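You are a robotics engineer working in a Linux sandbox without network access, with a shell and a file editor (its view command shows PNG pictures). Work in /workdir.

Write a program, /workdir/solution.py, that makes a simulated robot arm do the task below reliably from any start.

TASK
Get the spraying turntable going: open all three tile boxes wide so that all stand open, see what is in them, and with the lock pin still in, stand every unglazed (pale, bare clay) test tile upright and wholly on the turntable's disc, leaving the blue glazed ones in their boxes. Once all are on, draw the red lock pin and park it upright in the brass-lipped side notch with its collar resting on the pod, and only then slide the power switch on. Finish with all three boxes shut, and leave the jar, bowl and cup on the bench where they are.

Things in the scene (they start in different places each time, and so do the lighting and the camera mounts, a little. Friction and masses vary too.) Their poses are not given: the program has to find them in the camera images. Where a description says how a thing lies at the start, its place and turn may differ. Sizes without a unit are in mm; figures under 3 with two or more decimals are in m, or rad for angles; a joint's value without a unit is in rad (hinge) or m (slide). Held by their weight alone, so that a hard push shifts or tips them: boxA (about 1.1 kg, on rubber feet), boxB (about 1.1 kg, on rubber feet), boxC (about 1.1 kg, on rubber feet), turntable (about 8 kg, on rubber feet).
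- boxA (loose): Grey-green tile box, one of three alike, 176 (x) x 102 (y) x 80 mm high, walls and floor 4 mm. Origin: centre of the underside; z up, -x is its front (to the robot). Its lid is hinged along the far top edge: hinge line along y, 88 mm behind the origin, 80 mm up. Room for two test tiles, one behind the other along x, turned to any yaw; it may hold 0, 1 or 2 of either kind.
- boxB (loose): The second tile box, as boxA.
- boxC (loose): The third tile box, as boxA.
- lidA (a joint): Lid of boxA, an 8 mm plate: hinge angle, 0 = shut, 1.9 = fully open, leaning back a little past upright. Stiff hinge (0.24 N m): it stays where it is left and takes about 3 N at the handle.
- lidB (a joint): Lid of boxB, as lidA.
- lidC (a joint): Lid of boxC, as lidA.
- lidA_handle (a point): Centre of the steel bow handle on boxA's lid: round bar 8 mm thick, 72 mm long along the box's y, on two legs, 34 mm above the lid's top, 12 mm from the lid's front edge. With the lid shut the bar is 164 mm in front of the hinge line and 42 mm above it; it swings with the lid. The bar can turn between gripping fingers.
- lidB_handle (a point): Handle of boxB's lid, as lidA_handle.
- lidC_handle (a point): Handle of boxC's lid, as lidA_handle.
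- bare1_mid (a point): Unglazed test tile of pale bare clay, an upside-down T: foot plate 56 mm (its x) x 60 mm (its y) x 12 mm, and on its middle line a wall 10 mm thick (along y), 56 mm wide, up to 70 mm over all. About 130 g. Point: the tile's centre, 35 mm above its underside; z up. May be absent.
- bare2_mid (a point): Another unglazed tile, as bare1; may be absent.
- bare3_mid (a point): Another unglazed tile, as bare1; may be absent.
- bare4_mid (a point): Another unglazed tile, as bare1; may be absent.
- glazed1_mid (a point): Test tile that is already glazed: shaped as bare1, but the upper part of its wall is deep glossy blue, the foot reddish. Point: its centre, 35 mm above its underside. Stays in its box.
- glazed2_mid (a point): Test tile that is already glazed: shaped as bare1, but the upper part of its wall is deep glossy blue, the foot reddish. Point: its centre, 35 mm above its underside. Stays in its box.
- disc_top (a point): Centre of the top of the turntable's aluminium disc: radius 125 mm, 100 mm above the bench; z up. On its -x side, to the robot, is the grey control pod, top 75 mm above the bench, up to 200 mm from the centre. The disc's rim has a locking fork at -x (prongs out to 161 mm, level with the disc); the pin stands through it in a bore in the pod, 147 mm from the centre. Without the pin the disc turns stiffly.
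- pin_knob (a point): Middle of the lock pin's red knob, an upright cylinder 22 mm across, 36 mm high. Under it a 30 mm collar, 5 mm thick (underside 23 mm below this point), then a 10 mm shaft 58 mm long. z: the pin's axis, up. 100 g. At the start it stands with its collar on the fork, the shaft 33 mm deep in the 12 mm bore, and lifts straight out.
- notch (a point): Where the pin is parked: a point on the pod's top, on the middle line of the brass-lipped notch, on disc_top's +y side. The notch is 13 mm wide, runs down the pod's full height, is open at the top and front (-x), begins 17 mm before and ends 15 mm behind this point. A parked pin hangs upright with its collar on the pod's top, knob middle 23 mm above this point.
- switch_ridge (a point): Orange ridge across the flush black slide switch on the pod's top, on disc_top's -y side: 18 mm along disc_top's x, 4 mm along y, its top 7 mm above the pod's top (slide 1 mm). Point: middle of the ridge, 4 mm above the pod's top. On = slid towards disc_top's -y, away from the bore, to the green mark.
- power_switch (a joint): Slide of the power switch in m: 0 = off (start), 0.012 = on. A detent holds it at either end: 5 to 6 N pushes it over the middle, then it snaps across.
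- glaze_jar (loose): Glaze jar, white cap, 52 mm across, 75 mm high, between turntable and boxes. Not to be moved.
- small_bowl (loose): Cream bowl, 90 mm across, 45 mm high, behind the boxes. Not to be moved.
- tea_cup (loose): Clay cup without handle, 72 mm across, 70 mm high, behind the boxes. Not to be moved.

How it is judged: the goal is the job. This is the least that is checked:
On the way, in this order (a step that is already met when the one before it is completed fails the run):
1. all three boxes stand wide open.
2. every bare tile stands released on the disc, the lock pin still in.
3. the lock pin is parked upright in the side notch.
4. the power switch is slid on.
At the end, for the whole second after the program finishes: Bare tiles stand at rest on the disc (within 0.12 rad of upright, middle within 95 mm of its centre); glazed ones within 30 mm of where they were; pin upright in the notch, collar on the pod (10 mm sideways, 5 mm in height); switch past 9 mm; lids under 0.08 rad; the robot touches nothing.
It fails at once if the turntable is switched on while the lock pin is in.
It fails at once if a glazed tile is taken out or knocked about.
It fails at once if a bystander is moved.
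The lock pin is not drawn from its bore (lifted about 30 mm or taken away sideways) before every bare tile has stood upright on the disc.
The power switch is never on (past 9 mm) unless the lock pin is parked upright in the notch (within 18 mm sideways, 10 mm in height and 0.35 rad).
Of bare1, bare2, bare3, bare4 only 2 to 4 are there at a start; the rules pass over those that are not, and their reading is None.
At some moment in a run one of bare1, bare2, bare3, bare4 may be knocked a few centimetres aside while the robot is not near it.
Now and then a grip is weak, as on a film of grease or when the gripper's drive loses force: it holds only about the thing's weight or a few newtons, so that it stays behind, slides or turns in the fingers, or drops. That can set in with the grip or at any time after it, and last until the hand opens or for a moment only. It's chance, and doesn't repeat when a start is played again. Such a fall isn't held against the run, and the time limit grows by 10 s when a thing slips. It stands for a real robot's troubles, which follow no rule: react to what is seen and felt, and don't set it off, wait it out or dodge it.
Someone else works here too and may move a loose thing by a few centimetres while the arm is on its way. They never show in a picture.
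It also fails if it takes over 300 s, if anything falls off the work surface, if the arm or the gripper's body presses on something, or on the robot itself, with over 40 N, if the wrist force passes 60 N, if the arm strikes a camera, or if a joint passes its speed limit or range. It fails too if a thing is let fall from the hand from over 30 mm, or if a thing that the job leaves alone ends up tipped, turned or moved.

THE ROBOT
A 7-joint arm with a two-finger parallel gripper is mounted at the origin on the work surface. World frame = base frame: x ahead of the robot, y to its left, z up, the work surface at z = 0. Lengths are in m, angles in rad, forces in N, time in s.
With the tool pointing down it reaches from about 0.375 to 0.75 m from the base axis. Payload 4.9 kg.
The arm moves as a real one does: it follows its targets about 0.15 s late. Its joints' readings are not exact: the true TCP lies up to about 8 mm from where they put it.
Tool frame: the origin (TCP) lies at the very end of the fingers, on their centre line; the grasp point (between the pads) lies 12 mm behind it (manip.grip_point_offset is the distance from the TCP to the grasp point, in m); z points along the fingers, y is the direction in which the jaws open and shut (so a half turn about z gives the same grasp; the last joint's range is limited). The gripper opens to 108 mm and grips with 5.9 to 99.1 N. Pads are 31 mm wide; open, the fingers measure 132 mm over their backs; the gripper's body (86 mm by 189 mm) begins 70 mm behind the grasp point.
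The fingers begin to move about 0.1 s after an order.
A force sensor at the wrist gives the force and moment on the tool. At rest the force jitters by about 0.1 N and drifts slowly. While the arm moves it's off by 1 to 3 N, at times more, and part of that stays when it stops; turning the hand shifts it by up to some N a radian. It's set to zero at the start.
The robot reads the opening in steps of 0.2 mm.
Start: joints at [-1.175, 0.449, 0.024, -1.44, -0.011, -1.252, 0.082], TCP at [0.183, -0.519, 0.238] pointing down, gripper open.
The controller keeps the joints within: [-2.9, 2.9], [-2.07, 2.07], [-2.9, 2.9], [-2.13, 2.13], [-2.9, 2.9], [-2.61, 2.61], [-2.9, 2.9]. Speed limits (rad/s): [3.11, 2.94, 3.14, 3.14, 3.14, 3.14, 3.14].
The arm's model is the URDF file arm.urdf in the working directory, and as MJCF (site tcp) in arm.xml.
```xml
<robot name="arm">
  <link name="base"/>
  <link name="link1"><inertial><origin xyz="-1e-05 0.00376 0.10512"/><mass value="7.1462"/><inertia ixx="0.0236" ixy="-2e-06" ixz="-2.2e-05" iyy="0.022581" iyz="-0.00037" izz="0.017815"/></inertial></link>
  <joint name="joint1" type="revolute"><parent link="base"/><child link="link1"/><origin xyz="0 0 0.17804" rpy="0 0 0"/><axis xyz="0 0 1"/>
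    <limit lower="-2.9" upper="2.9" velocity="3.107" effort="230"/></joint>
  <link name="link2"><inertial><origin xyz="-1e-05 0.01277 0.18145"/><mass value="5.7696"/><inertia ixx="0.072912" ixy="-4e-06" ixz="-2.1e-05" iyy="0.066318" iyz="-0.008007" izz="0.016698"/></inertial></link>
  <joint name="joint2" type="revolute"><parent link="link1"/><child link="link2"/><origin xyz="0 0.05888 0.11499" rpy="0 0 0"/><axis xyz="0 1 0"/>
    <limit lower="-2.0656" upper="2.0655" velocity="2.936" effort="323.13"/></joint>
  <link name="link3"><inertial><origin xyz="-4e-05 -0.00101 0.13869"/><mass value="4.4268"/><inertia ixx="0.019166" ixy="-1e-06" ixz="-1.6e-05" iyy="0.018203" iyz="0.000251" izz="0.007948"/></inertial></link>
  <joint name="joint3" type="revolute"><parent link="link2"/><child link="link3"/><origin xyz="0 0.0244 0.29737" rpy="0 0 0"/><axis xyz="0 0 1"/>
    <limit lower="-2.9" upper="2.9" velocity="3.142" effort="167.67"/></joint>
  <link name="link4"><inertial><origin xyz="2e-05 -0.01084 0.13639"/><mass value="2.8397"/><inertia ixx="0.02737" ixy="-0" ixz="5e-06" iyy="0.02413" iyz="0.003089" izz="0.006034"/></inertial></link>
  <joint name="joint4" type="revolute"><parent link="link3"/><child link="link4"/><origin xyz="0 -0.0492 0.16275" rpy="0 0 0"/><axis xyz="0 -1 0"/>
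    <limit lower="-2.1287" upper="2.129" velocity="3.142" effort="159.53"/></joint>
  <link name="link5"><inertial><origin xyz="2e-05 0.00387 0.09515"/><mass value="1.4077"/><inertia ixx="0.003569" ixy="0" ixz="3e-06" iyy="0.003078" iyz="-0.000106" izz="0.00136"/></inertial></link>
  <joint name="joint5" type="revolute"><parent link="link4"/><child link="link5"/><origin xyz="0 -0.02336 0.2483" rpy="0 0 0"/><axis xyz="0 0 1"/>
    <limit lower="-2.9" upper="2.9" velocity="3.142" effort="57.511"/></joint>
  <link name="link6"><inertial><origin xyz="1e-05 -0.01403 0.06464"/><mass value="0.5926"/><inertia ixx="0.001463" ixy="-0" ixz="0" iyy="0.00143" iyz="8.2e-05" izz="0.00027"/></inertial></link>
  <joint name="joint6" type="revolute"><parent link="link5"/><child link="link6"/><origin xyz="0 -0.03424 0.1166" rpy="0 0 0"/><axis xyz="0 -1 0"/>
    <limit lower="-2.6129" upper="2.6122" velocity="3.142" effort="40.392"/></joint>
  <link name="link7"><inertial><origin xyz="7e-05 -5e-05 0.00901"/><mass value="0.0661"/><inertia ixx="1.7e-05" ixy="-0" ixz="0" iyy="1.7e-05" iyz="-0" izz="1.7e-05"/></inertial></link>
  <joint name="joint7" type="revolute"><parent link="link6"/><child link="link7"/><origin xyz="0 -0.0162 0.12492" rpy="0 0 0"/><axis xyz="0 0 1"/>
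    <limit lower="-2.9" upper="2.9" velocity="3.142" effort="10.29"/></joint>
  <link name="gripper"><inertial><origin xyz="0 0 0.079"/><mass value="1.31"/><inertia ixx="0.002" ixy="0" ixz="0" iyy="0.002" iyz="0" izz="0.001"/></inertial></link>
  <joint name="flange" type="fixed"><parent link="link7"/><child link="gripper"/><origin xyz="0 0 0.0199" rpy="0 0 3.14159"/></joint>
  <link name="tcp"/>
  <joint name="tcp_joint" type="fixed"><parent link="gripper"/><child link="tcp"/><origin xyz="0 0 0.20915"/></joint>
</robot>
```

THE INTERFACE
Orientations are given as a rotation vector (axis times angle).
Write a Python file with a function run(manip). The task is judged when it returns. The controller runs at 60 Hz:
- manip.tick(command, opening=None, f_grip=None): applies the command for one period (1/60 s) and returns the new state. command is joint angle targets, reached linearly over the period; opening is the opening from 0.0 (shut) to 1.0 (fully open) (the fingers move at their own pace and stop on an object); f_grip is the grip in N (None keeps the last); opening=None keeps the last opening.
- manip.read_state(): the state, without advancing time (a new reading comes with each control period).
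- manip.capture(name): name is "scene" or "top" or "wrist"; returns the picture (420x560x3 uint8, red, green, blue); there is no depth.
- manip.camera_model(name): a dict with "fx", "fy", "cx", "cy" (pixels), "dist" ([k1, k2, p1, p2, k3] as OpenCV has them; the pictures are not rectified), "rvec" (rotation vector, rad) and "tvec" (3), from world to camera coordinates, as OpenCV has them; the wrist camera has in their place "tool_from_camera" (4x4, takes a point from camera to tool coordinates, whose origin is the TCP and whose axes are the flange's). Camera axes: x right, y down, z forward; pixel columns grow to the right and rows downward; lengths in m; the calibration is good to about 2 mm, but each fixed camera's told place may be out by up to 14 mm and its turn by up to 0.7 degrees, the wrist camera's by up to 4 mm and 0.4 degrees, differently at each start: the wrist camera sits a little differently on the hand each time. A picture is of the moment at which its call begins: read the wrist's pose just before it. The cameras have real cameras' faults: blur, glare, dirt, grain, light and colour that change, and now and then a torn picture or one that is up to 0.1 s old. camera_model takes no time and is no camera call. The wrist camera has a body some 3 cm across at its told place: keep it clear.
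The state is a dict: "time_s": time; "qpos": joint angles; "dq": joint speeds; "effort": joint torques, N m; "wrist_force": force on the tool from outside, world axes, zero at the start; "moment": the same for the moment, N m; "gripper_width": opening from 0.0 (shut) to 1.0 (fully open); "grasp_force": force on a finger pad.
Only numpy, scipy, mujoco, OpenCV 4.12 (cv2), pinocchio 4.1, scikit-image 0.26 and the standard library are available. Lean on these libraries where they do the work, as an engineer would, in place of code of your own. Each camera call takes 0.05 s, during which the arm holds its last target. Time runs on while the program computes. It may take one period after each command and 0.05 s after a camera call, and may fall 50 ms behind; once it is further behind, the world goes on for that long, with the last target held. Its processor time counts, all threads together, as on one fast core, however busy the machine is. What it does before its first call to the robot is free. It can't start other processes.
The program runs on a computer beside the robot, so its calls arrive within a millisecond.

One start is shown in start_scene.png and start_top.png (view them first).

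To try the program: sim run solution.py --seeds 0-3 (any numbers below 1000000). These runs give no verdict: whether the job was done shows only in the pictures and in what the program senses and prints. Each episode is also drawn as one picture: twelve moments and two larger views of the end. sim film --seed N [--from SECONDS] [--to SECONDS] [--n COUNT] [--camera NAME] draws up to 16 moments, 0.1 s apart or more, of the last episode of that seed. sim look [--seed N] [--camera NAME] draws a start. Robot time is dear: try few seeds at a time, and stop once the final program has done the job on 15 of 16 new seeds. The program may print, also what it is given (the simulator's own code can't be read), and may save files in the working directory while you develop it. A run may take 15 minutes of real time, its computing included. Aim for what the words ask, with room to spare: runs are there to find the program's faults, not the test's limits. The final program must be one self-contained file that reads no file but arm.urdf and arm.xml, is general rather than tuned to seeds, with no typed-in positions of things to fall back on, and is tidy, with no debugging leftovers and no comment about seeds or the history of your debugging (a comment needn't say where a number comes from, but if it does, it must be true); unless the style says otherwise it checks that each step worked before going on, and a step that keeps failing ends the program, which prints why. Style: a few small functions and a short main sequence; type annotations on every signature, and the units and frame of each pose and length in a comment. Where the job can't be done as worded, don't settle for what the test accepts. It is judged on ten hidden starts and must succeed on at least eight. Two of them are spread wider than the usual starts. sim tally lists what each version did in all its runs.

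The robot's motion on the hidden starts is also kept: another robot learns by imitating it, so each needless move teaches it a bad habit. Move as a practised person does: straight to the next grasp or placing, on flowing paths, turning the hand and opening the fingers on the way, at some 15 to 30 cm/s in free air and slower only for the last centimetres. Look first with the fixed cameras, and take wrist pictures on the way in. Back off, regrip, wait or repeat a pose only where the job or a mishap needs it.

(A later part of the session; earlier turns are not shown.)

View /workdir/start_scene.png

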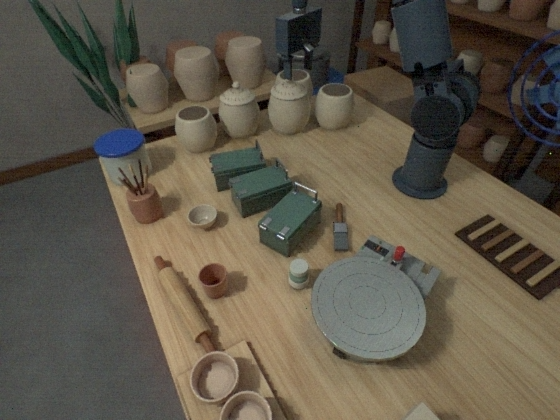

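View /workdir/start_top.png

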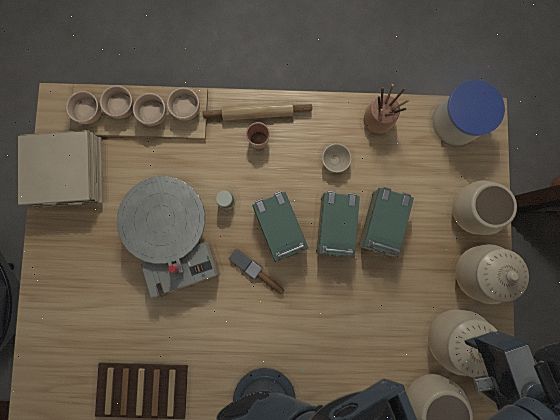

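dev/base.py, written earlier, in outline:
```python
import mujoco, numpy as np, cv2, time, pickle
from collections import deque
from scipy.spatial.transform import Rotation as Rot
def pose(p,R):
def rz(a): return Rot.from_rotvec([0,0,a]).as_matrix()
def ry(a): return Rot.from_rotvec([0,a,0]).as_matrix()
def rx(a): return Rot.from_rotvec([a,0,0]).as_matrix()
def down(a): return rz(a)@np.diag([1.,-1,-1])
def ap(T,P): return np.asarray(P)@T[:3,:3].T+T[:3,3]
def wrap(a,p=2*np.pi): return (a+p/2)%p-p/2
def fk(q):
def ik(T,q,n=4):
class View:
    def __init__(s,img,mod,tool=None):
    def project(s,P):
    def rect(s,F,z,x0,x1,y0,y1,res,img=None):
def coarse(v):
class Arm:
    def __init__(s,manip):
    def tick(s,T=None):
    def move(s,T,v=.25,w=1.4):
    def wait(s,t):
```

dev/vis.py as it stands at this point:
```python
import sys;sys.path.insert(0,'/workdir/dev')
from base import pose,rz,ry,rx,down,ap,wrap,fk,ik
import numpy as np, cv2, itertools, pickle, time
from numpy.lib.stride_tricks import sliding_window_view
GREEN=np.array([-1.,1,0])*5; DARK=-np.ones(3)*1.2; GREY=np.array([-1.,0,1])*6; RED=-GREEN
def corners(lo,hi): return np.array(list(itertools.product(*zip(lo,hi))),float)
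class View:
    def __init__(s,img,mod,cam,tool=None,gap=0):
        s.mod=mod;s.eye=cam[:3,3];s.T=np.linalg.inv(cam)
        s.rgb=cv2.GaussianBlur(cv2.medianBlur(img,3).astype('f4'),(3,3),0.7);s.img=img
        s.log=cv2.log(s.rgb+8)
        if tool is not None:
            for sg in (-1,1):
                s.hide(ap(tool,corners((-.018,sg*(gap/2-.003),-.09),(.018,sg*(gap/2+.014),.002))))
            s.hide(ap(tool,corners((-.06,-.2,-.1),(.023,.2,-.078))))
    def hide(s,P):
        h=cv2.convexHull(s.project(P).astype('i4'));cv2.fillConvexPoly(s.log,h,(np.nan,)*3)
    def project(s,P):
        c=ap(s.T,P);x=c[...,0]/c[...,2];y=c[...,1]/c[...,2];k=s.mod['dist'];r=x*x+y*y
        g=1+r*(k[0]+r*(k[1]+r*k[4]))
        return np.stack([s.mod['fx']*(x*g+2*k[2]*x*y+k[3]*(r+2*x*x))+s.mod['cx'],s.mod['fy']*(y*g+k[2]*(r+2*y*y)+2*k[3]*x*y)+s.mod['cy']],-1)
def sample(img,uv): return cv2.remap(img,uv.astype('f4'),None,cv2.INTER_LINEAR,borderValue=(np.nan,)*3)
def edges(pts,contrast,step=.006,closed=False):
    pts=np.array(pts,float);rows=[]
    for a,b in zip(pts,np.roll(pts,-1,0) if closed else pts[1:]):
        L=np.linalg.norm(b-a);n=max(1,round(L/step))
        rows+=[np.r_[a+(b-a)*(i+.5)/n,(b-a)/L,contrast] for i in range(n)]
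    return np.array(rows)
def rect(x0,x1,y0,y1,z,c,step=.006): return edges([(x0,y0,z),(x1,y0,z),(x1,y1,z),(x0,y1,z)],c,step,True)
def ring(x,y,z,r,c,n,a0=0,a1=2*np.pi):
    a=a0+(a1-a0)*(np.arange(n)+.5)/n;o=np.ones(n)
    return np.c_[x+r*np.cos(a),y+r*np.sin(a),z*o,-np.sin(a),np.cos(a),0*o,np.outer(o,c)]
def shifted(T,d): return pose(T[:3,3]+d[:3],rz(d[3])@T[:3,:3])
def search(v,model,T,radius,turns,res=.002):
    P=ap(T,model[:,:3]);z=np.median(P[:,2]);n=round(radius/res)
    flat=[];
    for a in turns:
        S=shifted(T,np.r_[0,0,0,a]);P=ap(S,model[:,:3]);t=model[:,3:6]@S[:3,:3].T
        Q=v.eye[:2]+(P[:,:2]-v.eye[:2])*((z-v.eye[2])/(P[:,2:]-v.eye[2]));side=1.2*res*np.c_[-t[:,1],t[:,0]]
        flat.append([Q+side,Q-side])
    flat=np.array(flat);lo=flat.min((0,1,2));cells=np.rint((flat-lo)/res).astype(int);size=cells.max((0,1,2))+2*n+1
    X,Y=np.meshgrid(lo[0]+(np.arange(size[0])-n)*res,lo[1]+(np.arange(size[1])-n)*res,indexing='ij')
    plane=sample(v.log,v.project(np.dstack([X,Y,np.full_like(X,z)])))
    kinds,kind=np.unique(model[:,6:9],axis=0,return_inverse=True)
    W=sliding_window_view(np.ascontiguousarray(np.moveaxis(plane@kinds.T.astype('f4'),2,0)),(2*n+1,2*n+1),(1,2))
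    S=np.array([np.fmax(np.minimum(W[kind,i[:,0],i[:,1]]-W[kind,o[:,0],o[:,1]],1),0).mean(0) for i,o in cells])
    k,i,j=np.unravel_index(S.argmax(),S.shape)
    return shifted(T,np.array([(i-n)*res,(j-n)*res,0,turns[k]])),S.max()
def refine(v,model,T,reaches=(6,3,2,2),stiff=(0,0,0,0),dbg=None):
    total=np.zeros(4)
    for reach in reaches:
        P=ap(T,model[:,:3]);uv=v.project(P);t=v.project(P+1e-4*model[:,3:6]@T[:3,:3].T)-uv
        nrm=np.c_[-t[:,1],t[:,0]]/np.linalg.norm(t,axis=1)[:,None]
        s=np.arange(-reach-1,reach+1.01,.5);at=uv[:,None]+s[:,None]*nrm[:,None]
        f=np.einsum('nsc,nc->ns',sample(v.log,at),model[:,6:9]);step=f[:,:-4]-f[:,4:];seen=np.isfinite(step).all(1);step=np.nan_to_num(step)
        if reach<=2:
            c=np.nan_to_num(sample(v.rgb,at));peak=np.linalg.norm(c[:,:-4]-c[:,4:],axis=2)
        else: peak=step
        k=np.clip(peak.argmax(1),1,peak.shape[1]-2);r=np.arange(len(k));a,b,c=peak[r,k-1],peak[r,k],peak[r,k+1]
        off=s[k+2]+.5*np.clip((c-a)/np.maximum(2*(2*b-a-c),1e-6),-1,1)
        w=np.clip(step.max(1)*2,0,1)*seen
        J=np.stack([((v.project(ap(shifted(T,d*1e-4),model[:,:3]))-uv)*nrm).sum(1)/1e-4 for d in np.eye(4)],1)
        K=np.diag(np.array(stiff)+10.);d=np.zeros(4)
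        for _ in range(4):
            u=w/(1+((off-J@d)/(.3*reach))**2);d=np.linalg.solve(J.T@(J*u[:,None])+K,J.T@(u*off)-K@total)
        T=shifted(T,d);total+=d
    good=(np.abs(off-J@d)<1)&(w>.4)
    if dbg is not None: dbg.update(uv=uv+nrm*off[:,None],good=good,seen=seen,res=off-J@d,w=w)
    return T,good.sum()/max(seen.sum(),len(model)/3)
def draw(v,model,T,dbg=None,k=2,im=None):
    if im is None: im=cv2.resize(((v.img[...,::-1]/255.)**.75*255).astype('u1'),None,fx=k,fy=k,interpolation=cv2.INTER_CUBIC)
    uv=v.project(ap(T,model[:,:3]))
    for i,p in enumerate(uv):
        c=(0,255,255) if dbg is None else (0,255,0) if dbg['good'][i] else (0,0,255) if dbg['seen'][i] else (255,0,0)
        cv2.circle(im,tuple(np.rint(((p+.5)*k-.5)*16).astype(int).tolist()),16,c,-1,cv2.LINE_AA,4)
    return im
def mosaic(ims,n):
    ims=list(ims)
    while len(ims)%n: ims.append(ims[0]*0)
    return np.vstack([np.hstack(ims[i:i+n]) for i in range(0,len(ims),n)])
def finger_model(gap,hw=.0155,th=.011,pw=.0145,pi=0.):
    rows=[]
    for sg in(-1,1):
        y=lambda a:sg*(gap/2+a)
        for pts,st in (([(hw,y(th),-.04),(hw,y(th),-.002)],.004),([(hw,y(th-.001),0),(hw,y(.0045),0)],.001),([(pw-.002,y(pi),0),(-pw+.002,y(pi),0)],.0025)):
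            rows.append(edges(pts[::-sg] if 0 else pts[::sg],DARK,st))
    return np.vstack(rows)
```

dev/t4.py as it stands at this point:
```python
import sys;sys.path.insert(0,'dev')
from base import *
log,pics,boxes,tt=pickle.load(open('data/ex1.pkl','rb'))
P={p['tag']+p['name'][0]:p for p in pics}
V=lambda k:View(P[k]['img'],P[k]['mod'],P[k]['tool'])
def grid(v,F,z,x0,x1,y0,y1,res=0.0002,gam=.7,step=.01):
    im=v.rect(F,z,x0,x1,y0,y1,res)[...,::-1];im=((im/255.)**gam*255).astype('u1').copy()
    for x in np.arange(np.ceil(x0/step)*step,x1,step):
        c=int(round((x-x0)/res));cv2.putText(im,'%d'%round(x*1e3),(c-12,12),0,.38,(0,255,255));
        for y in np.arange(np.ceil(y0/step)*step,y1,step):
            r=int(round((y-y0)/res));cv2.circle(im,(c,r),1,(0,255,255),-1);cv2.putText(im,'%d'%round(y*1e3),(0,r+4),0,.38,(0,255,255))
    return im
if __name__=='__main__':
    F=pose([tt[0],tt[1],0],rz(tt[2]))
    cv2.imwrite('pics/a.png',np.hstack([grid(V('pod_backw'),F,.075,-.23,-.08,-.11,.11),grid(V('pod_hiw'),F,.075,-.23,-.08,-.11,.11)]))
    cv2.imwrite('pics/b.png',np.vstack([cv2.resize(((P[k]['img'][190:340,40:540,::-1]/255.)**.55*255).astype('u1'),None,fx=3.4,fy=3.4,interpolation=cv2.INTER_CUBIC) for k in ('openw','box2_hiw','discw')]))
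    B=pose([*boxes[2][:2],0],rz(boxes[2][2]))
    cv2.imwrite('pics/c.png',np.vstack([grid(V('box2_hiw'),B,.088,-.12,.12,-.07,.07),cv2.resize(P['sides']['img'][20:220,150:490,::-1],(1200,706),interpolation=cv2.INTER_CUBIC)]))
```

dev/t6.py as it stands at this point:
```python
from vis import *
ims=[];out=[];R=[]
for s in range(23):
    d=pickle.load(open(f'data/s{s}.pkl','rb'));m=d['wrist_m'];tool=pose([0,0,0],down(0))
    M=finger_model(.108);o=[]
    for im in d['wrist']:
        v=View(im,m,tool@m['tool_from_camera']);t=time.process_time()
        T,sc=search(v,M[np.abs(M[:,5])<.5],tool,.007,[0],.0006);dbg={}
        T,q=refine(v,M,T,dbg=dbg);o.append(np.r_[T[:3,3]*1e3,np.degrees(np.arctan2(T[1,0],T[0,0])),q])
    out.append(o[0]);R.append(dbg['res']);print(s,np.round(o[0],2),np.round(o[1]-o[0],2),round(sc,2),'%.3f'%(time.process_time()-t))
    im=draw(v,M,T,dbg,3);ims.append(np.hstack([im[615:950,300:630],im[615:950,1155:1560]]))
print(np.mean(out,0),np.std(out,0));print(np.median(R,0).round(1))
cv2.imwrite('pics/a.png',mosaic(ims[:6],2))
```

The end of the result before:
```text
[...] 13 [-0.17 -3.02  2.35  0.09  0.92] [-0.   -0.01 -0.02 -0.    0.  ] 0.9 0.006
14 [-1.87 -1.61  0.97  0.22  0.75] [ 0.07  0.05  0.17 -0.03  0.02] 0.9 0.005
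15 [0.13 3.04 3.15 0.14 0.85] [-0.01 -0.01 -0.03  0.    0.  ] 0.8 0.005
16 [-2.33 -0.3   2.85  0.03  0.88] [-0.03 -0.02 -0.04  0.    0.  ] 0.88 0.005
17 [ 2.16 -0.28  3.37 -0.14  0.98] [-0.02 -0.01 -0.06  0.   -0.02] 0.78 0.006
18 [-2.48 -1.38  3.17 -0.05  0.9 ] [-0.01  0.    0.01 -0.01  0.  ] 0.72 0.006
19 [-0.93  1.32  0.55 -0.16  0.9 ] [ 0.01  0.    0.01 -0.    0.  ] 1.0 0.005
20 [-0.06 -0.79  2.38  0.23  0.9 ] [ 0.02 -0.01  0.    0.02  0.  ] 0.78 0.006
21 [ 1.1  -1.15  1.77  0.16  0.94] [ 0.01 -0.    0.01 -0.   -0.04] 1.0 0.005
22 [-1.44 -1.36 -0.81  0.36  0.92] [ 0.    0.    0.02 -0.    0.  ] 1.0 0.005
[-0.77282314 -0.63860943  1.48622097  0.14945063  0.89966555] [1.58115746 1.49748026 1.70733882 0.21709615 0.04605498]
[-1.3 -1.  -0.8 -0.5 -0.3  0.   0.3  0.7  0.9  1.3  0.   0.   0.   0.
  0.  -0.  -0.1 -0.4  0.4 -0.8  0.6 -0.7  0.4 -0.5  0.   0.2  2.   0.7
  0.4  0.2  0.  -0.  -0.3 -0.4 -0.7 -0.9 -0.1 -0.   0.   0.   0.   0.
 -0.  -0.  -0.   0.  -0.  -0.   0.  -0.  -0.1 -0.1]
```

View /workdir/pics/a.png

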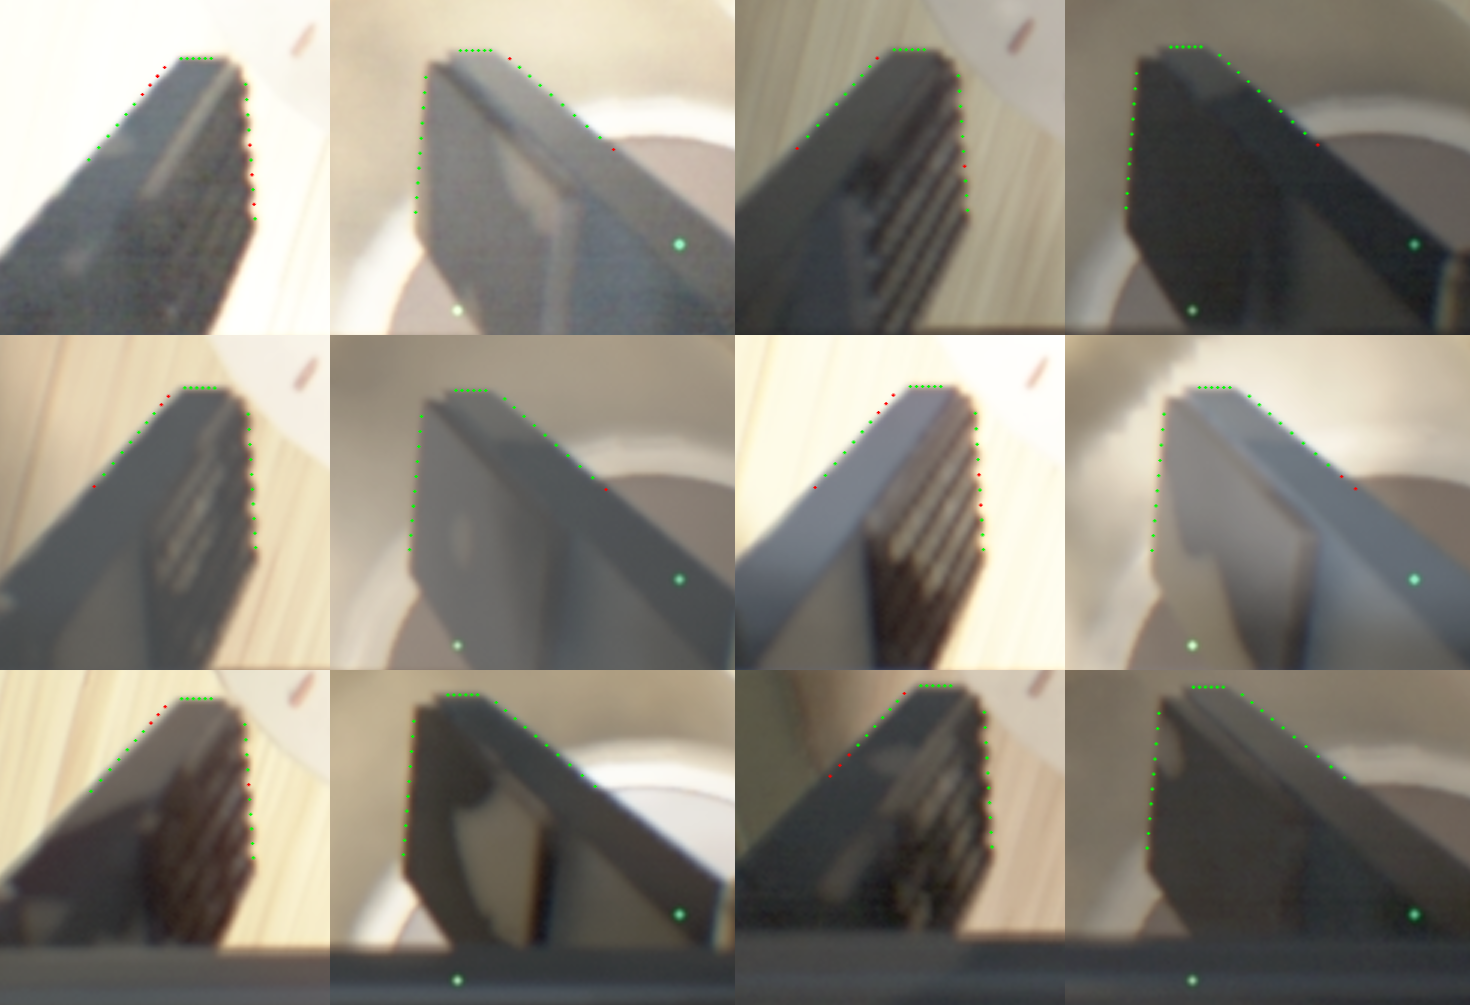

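```bash
cd /workdir; python3 - <<'E'
s=open('dev/vis.py').read()
i=s.index('def finger_model')
s=s[:i]+'''def finger_model(gap):
    rows=[]
    for sg in(-1,1):
        y=lambda a:sg*(gap/2+a)
        for pts,st in (([(.0155,y(.0117),-.04),(.0155,y(.0102),-.002)],.004),([(.0155,y(.0095),0),(.0155,y(.0045),0)],.001),([(.0125,y(0),-.001),(-.0125,y(0),-.001)],.0025)):
            rows.append(edges(pts[::sg],DARK,st))
    return np.vstack(rows)
def calib(img,m,gap=.108):
    tool=pose([0,0,0],down(0));M=finger_model(gap);v=View(img,m,tool@m['tool_from_camera'])
    T,sc=search(v,M[np.abs(M[:,5])<.5],tool,.007,[0],.0006);T,q=refine(v,M,T)
    return np.linalg.inv(T)@tool@m['tool_from_camera']
LID=np.vstack([rect(-.088,.088,-.051,.051,.088,GREEN,.008)]+[edges([(.086,y1,.089),(.0585,y1,.089),(.0585,y0,.089),(.086,y0,.089)],-GREEN) for y0,y1 in((.021,.039),(-.039,-.021))]
 +[edges([(-.072,-.026,.122),(-.072,.026,.122)],-GREEN,.005),edges([(-.080,.026,.122),(-.080,-.026,.122)],-GREEN,.005)])
def xyzy(T): return np.round(np.r_[T[:3,3]*1e3,np.degrees(np.arctan2(T[1,0],T[0,0]))],1)
'''
open('dev/vis.py','w').write(s)
E
python3 dev/t6.py | tail -6
cat > dev/t7.py <<'E'
from vis import *
log,pics,boxes,tt=pickle.load(open('data/ex1.pkl','rb'))
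P={p['tag']+p['name'][0]:p for p in pics};C=calib(P['startw']['img'],P['startw']['mod']);ims=[]
for k in range(3):
  for tag in('moving','hi','lo'):
    p=P[f'box{k}_{tag}w'];t=time.process_time();v=View(p['img'],p['mod'],p['tool']@C,p['tool'],p['st']['gripper_width']*.108);t1=time.process_time()
    T,sc=search(v,LID,pose([*boxes[k][:2],0],rz(boxes[k][2])),.05,np.arange(-4,5)*.04);t2=time.process_time();dbg={}
    T,q=refine(v,LID,T,dbg=dbg);t3=time.process_time();print(k,tag,xyzy(T),round(sc,2),round(q,2),np.round([t1-t,t2-t1,t3-t2],3));ims.append(draw(v,LID,T,dbg)[:640,400:])
cv2.imwrite('pics/a.png',mosaic(ims,3))
E
python3 dev/t7.py
```

View /workdir/pics/a.png

```text
22 [-1.53 -1.35 -1.53  0.37  0.96] [-0.    0.    0.01  0.    0.  ] 1.0 0.004
[-0.87232032 -0.60994353  0.76504087  0.20115901  0.97043478] [1.58975328 1.49659437 1.69245525 0.22390362 0.04122876]
[-0.  -0.   0.1  0.1  0.1  0.1  0.1  0.2  0.3  0.1 -0.1 -0.1 -0.1 -0.2
 -0.2  0.4 -0.4  0.6 -0.7  0.7 -0.5  0.6  0.   0.1  0.6  0.9  0.  -0.
 -0.   0.1  0.2  0.3  0.3  0.3  0.2 -0.4 -0.4 -0.4 -0.3 -0.4  0.2  0.1
  0.1  0.1  0.1  0.1  0.2  0.1  0.   0. ]
0 moving [ 5.086e+02 -3.689e+02 -4.000e-01 -3.500e+01] 0.54 0.33 [0.005 0.018 0.005]
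0 hi [ 508.1 -371.4    0.6  -37.5] 0.66 0.5 [0.004 0.013 0.005]
0 lo [ 5.094e+02 -3.701e+02 -4.000e-01 -3.630e+01] 0.4 0.71 [0.004 0.011 0.005]
1 moving [ 5.670e+02 -2.185e+02  4.000e-01 -1.920e+01] 0.64 0.43 [0.003 0.012 0.005]
1 hi [ 5.667e+02 -2.186e+02  5.000e-01 -2.110e+01] 0.66 0.48 [0.003 0.013 0.005]
1 lo [ 567.  -218.1    1.1  -21.5] 0.45 0.49 [0.003 0.01  0.005]
2 moving [593.5 -29.1   0.9   4.7] 0.55 0.36 [0.003 0.012 0.007]
2 hi [591.8 -28.1   3.1   3.6] 0.7 0.45 [0.003 0.012 0.004]
2 lo [593.7 -27.9   1.5   3.1] 0.46 0.46 [0.003 0.012 0.005]
```

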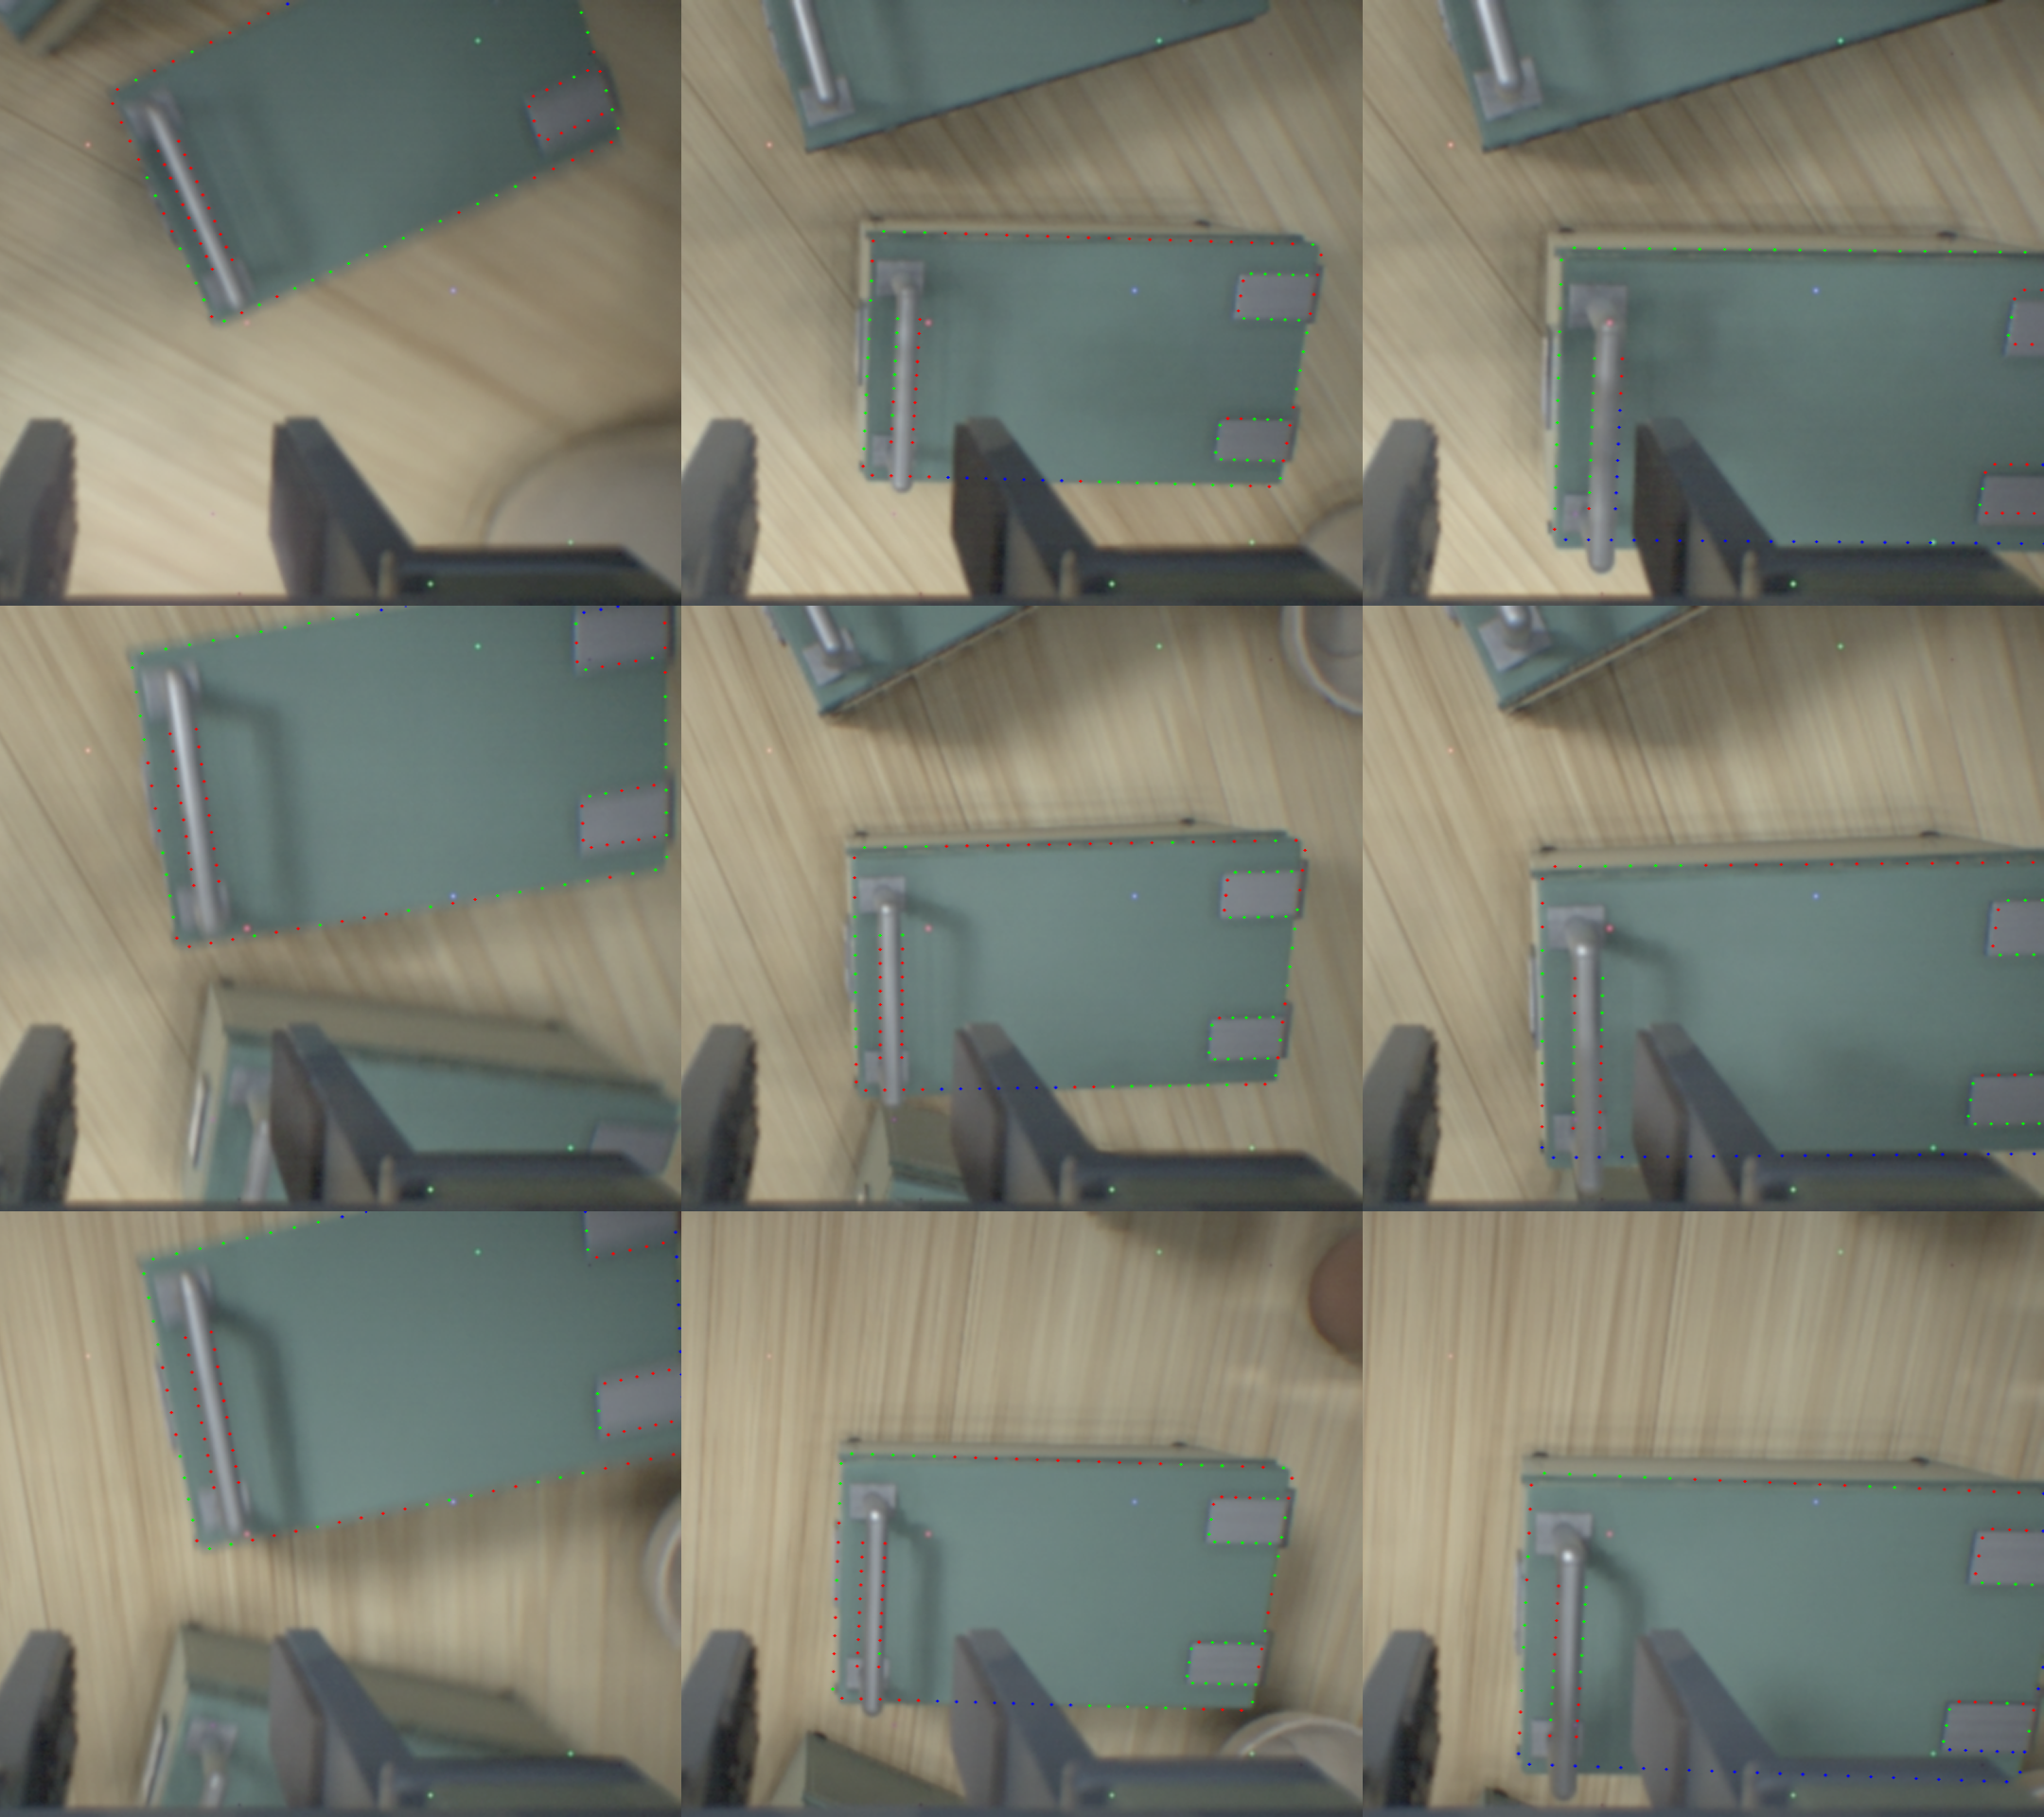

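```bash
cd /workdir; cat >> dev/vis.py <<'E'
def grid(v,F,z,x0,x1,y0,y1,res=0.0002,gam=.7,step=.01):
    X,Y=np.meshgrid(np.arange(x0,x1,res),np.arange(y0,y1,res))
    im=cv2.remap(v.img,v.project(ap(F,np.dstack([X,Y,np.full_like(X,z)]))).astype('f4'),None,cv2.INTER_CUBIC)[...,::-1];im=((im/255.)**gam*255).astype('u1').copy()
    for x in np.arange(np.ceil(x0/step)*step,x1,step):
        c=int(round((x-x0)/res));cv2.putText(im,'%d'%round(x*1e3),(c-12,12),0,.38,(0,255,255));
        for y in np.arange(np.ceil(y0/step)*step,y1,step):
            r=int(round((y-y0)/res));cv2.circle(im,(c,r),1,(0,255,255),-1);cv2.putText(im,'%d'%round(y*1e3),(0,r+4),0,.38,(0,255,255))
    return im
E
cat > dev/t7.py <<'E'
from vis import *
log,pics,boxes,tt=pickle.load(open('data/ex1.pkl','rb'))
P={p['tag']+p['name'][0]:p for p in pics};C=calib(P['startw']['img'],P['startw']['mod']);ims=[]
for k in range(3):
  for tag in('moving','hi','lo'):
    p=P[f'box{k}_{tag}w'];v=View(p['img'],p['mod'],p['tool']@C,p['tool'],p['st']['gripper_width']*.108)
    T,sc=search(v,LID,pose([*boxes[k][:2],0],rz(boxes[k][2])),.05,np.arange(-4,5)*.04);dbg={}
    M=LID[~((LID[:,1]>.05)|(LID[:,0]<-.087))]
    T,q=refine(v,M,T,(6,4,3,3,3,3),dbg=dbg);print(k,tag,xyzy(T).tolist(),round(sc,2),round(q,2));ims.append(grid(v,T,.088,-.1,.1,-.06,.07,.0003))
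cv2.imwrite('pics/a.png',mosaic(ims,3))
E
python3 dev/t7.py
```

View /workdir/pics/a.png

```text
0 moving [509.4, -368.3, -0.4, -34.9] 0.54 0.73
0 hi [507.5, -371.7, 0.8, -36.6] 0.66 0.69
0 lo [507.0, -372.6, 1.7, -36.2] 0.4 0.86
1 moving [567.0, -217.2, 1.5, -19.5] 0.64 0.72
1 hi [566.0, -219.5, 0.6, -19.9] 0.66 0.77
1 lo [565.9, -220.5, 1.6, -19.6] 0.45 0.84
2 moving [593.5, -28.1, 1.8, 4.6] 0.55 0.53
2 hi [593.3, -29.7, 0.6, 4.4] 0.7 0.81
2 lo [593.7, -30.3, 1.4, 4.7] 0.46 0.79
```

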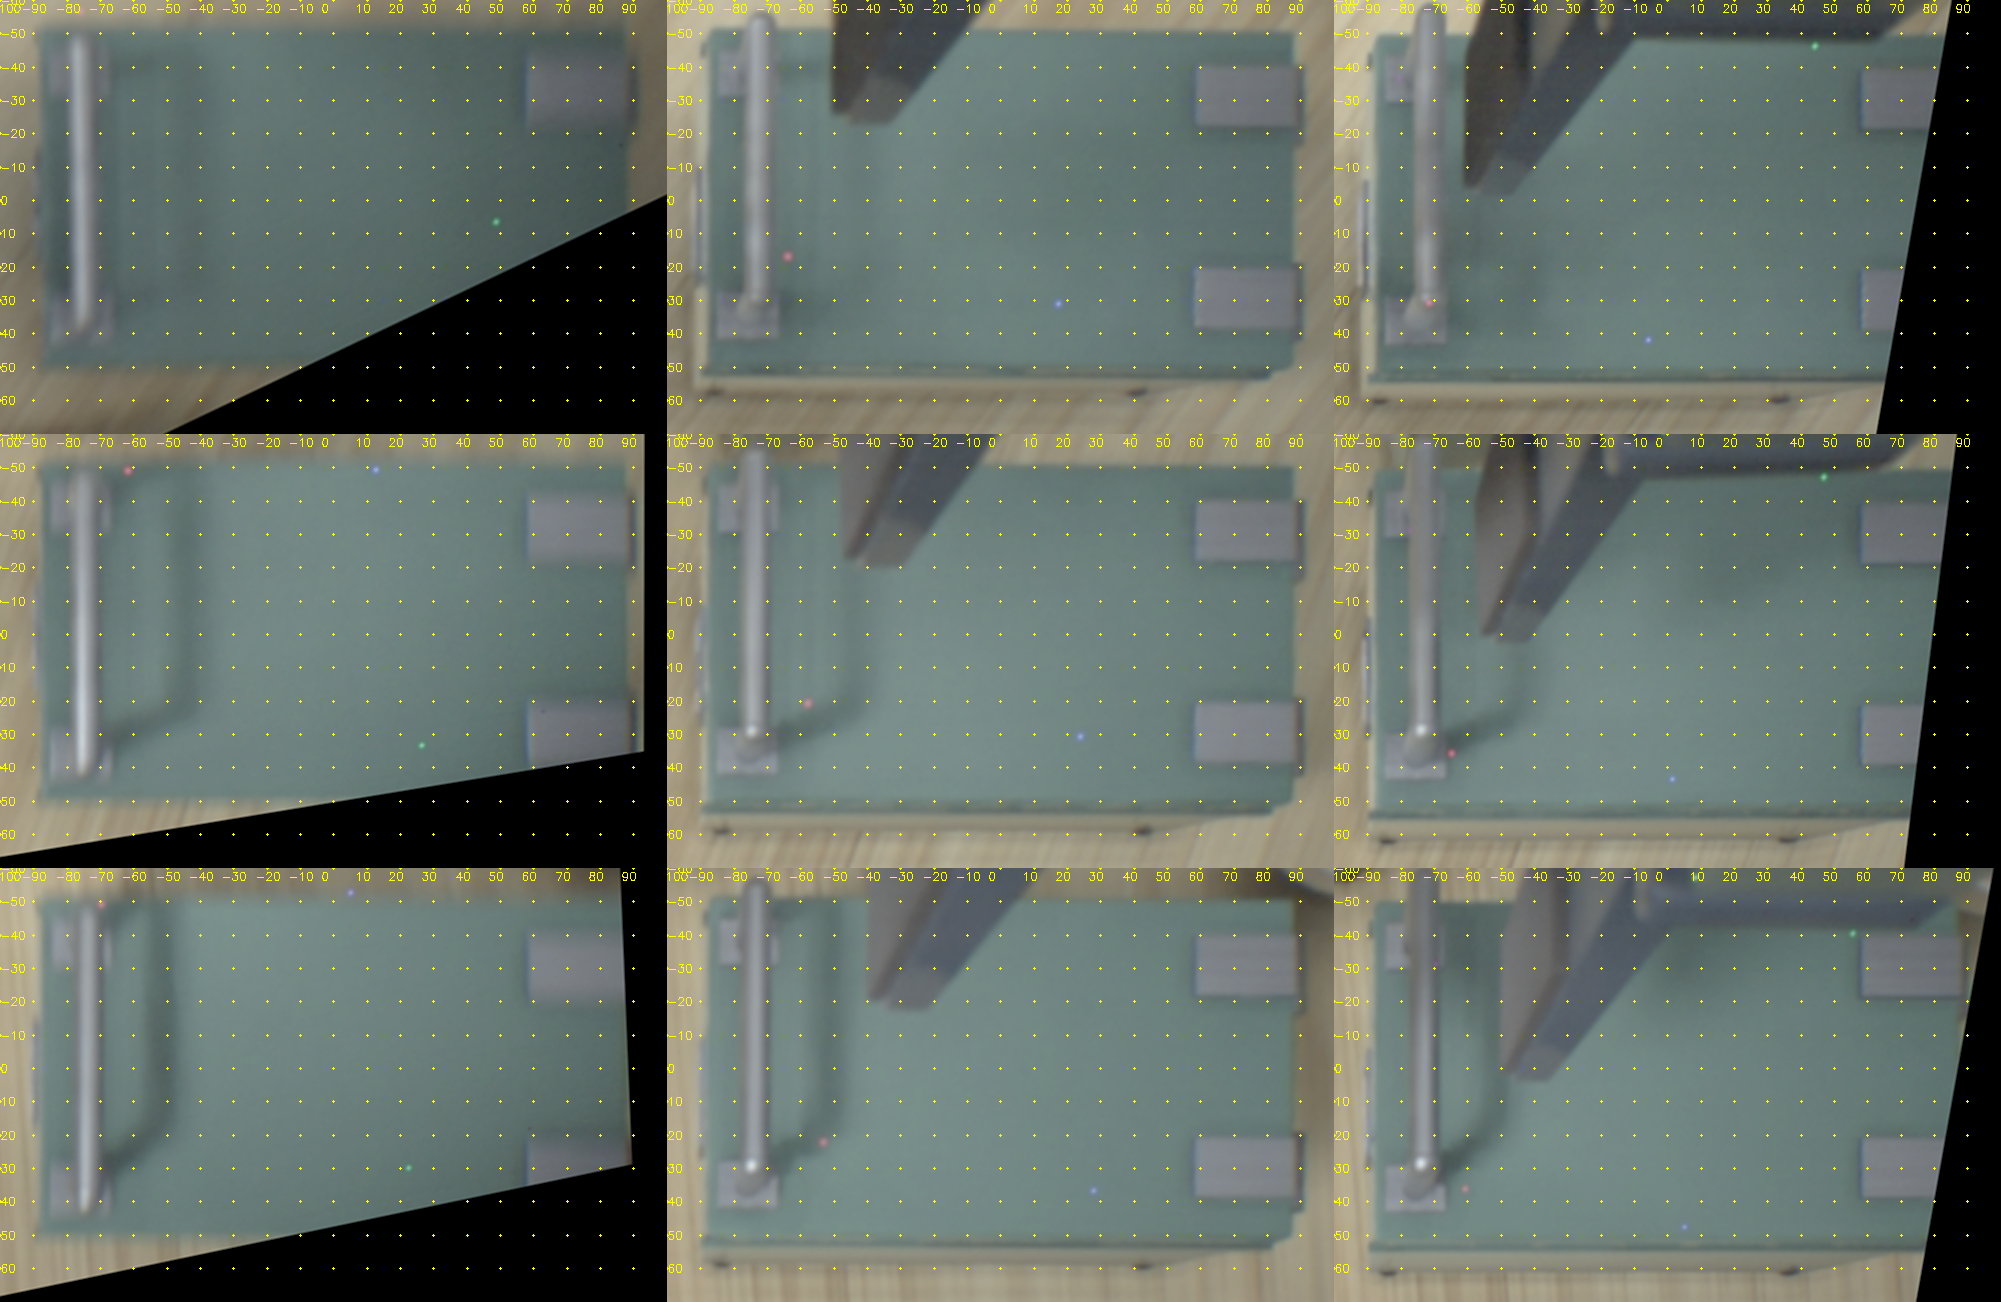

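```bash
cd /workdir; cat > dev/ex2_body.py <<'E'
import sys;sys.path.insert(0,'/workdir/dev')
from vis import *
import base
from collections import deque
DT=1/60
def to_six(T):
    z=T[:3,2];s=np.hypot(z[0],z[1]);lean=np.array([z[1],-z[0],0])*(np.arctan2(s,-z[2])/max(s,1e-9))
    R=cv2.Rodrigues(-lean)[0]@T[:3,:3];az=np.arctan2(T[1,3],T[0,3])
    return np.r_[T[:3,3],az+wrap(np.arctan2(R[1,0],R[0,0])-az),lean[:2]]
def from_six(s): return pose(s[:3],cv2.Rodrigues(np.r_[s[4:],0.])[0]@down(s[3]))
class Robot:
    def __init__(s,m):
        s.m=m;s.st=m.read_state();s.q=np.array(s.st['qpos']);s.aim=to_six(fk(s.q));s.f1=deque([s.aim]*14,14);s.f2=deque([s.aim]*8,8)
        s.gap=.108;s.fg=15;s.give=np.zeros(3);s.log=[];s.pics=[];s.mod={c:m.camera_model(c) for c in('top','wrist','scene')};s.tag=''
        s.C=calib(m.capture('wrist'),s.mod['wrist'])
    def tick(s):
        s.f1.append(s.aim);s.f2.append(np.mean(s.f1,0));c=np.mean(s.f2,0);c[:3]+=s.give
        s.q=ik(from_six(c),s.q,2);s.st=s.m.tick(s.q,s.gap/.108,s.fg);s.log.append((s.q,s.st,s.give.copy(),s.tag))
    def tool(s): return fk(s.st['qpos'])
    def move(s,T,v=.25,w=1.5,frac=1):
        a=s.aim;d=to_six(T)-a;n=int(max(np.linalg.norm(d[:3])/v,np.linalg.norm(d[3:])/w)/DT)+1
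        for i in range(1,int(n*frac)+1): s.aim=a+d*i/n;s.tick()
    def wait(s,t):
        for _ in range(round(t/DT)): s.tick()
    def look(s,name='wrist',tag='',**k):
        st=s.m.read_state();img=s.m.capture(name);m=s.mod[name];tool=fk(st['qpos']) if name=='wrist' else None
        cam=tool@s.C if name=='wrist' else np.linalg.inv(pose(m['tvec'],cv2.Rodrigues(np.array(m['rvec']))[0]))
        s.pics.append(dict(name=name,tag=tag,img=img,mod=m,cam=cam,tool=tool,gap=st['gripper_width']*.108,st=st,**k));return View(img,m,cam,tool,st['gripper_width']*.108)
def handle(B,th,up=0):
    bar=lambda t:ap(B,[.088-.164*np.cos(t)+.042*np.sin(t),0,.08+.164*np.sin(t)+.042*np.cos(t)])
    lean=np.arcsin(max(0,np.hypot(*bar(1.87)[:2])-.74)/.32)*th/1.87
    R=B[:3,:3]@ry(-lean)@down(np.pi/2);return pose(bar(th)+(.016-up)*R[:,2],R)
def swing(r,B,a,b):
    f0=np.array(r.st['wrist_force']);n=round(abs(b-a)/1.1/DT)
    for t in np.linspace(a,b,n): r.aim=to_six(handle(B,t));r.tick()
def run(manip):
    r=Robot(manip);v=r.look('top');boxes,tt=base.coarse(base.View(v.img,v.mod));Bs=[]
    M=LID[~((LID[:,1]>.05)|(LID[:,0]<-.087))]
    r.move(pose(r.aim[:3]+[.03,.02,.03],down(r.aim[3]+.2)))
    for k,(x,y,yaw,_) in enumerate(boxes):
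        B=pose([x,y,0],rz(yaw));r.gap=.036;r.tag='go'
        if k: r.move(handle(B,0,.11),frac=.5);r.look('wrist',f'pass{k-1}',B=Bs[-1])
        r.move(handle(B,0,.11));r.move(handle(B,0,.09),.1)
        v=r.look('wrist',f'lid{k}a');B,sc=search(v,LID,B,.05,np.arange(-4,5)*.04);B,q=refine(v,M,B,(6,4,3,3));print(k,xyzy(B).tolist(),sc,q)
        r.move(handle(B,0,.06),.1);r.wait(.2)
        v=r.look('wrist',f'lid{k}b');B,sc=search(v,LID,B,.02,[0]);B,q=refine(v,M,B,(6,4,3,3));print(k,xyzy(B).tolist(),sc,q)
        r.look('top',f'at{k}')
        r.tag='down';r.move(handle(B,0,.03),.1);r.move(handle(B,0),.1);r.wait(.25);r.gap=0;r.tag='grip';r.wait(.6);r.tag='swing'
        swing(r,B,0,1.87);r.wait(.5);r.gap=.02;r.tag='rel';r.wait(.25);r.move(handle(B,1.87,.07),.2);Bs.append(B)
        r.move(B@pose([.1,0,.28],down(np.pi/2)))
    r.gap=.034
    for k in (2,1,0):
        B=Bs[k];r.move(B@pose([-.02,0,.21],down(np.pi/2)));r.wait(.4);r.look('wrist',f'in{k}a',B=B)
        r.look('top',f'in{k}')
        r.move(B@pose([-.04,0,.14],down(.3)));r.wait(.4);r.look('wrist',f'in{k}b',B=B)
        r.move(B@pose([-.04,0,.2],down(.3)))
    r.look('scene','open')
    B=Bs[0];r.move(B@pose([.05,0,.29],down(np.pi/2)));r.gap=.02;r.move(handle(B,1.87,.07));r.wait(.5);r.look('wrist','up0',B=B)
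    pickle.dump((r.log,r.pics,Bs,tt),open('/workdir/data/ex2_%.4f.pkl'%r.mod['top']['tvec'][1],'wb'))
E
sim run dev/ex2_body.py --seeds 0-2; ls data/ex2*
```

```text
seed 0: ran (31.43 s, 0.07 s of it while the program computed)
  peaks (forces smoothed over 0.04 s; joint_speed as a share of its limit): {'wrist_N': 17.55, 'joint_speed': 0.56}
  printed:
    0 [488.6, -381.4, -0.9, -45.9] 0.6923369 0.7307692307692307
    0 [487.8, -382.9, -0.8, -46.3] 0.64726424 0.684931506849315
    1 [469.3, -193.2, -0.8, -23.4] 0.68319273 0.6712328767123288
    1 [470.1, -193.7, -0.7, -24.2] 0.689658 0.6621621621621622
    2 [619.2, -77.3, -0.6, -6.4] 0.70260507 0.625
    2 [619.9, -77.4, -0.7, -6.8] 0.69963014 0.6933333333333334
seed 1: ran (31.86 s, 0.07 s of it while the program computed)
  peaks (forces smoothed over 0.04 s; joint_speed as a share of its limit): {'wrist_N': 13.7, 'joint_speed': 0.59}
  printed:
    0 [509.1, -369.4, 0.4, -35.5] 0.6678588 0.6623376623376623
    0 [507.2, -372.2, 1.4, -36.6] 0.64357686 0.6612903225806451
    1 [565.3, -218.9, -0.0, -19.3] 0.67449725 0.618421052631579
    1 [565.9, -219.2, 1.4, -19.9] 0.67406523 0.6756756756756757
    2 [592.7, -29.3, 0.8, 4.5] 0.69480264 0.5394736842105263
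    2 [593.5, -29.7, 0.8, 4.4] 0.72291327 0.8108108108108109
seed 2: ran (31.55 s, 0.1 s of it while the program computed)
  peaks (forces smoothed over 0.04 s; joint_speed as a share of its limit): {'wrist_N': 18.19, 'joint_speed': 0.62}
  printed:
    0 [422.1, -286.2, 0.4, -58.5] 0.6558847 0.6052631578947368
    0 [422.5, -286.4, 1.1, -59.3] 0.6935867 0.7702702702702703
    1 [550.6, -176.7, 0.2, -41.7] 0.6439307 0.6933333333333334
    1 [551.2, -177.0, 1.3, -42.3] 0.6524512 0.7162162162162162
    2 [605.8, -19.4, -0.9, -21.6] 0.64901674 0.7432432432432432
    2 [606.4, -18.9, 1.2, -22.3] 0.66669947 0.7027027027027027
seed 0 drawn, picture: /workdir/pics/film_32_0.png
seed 1 drawn, picture: /workdir/pics/film_32_1.png
seed 2 drawn, picture: /workdir/pics/film_32_2.png
3 run
data/ex2_0.5606.pkl
data/ex2_0.5744.pkl
data/ex2_0.5781.pkl
```

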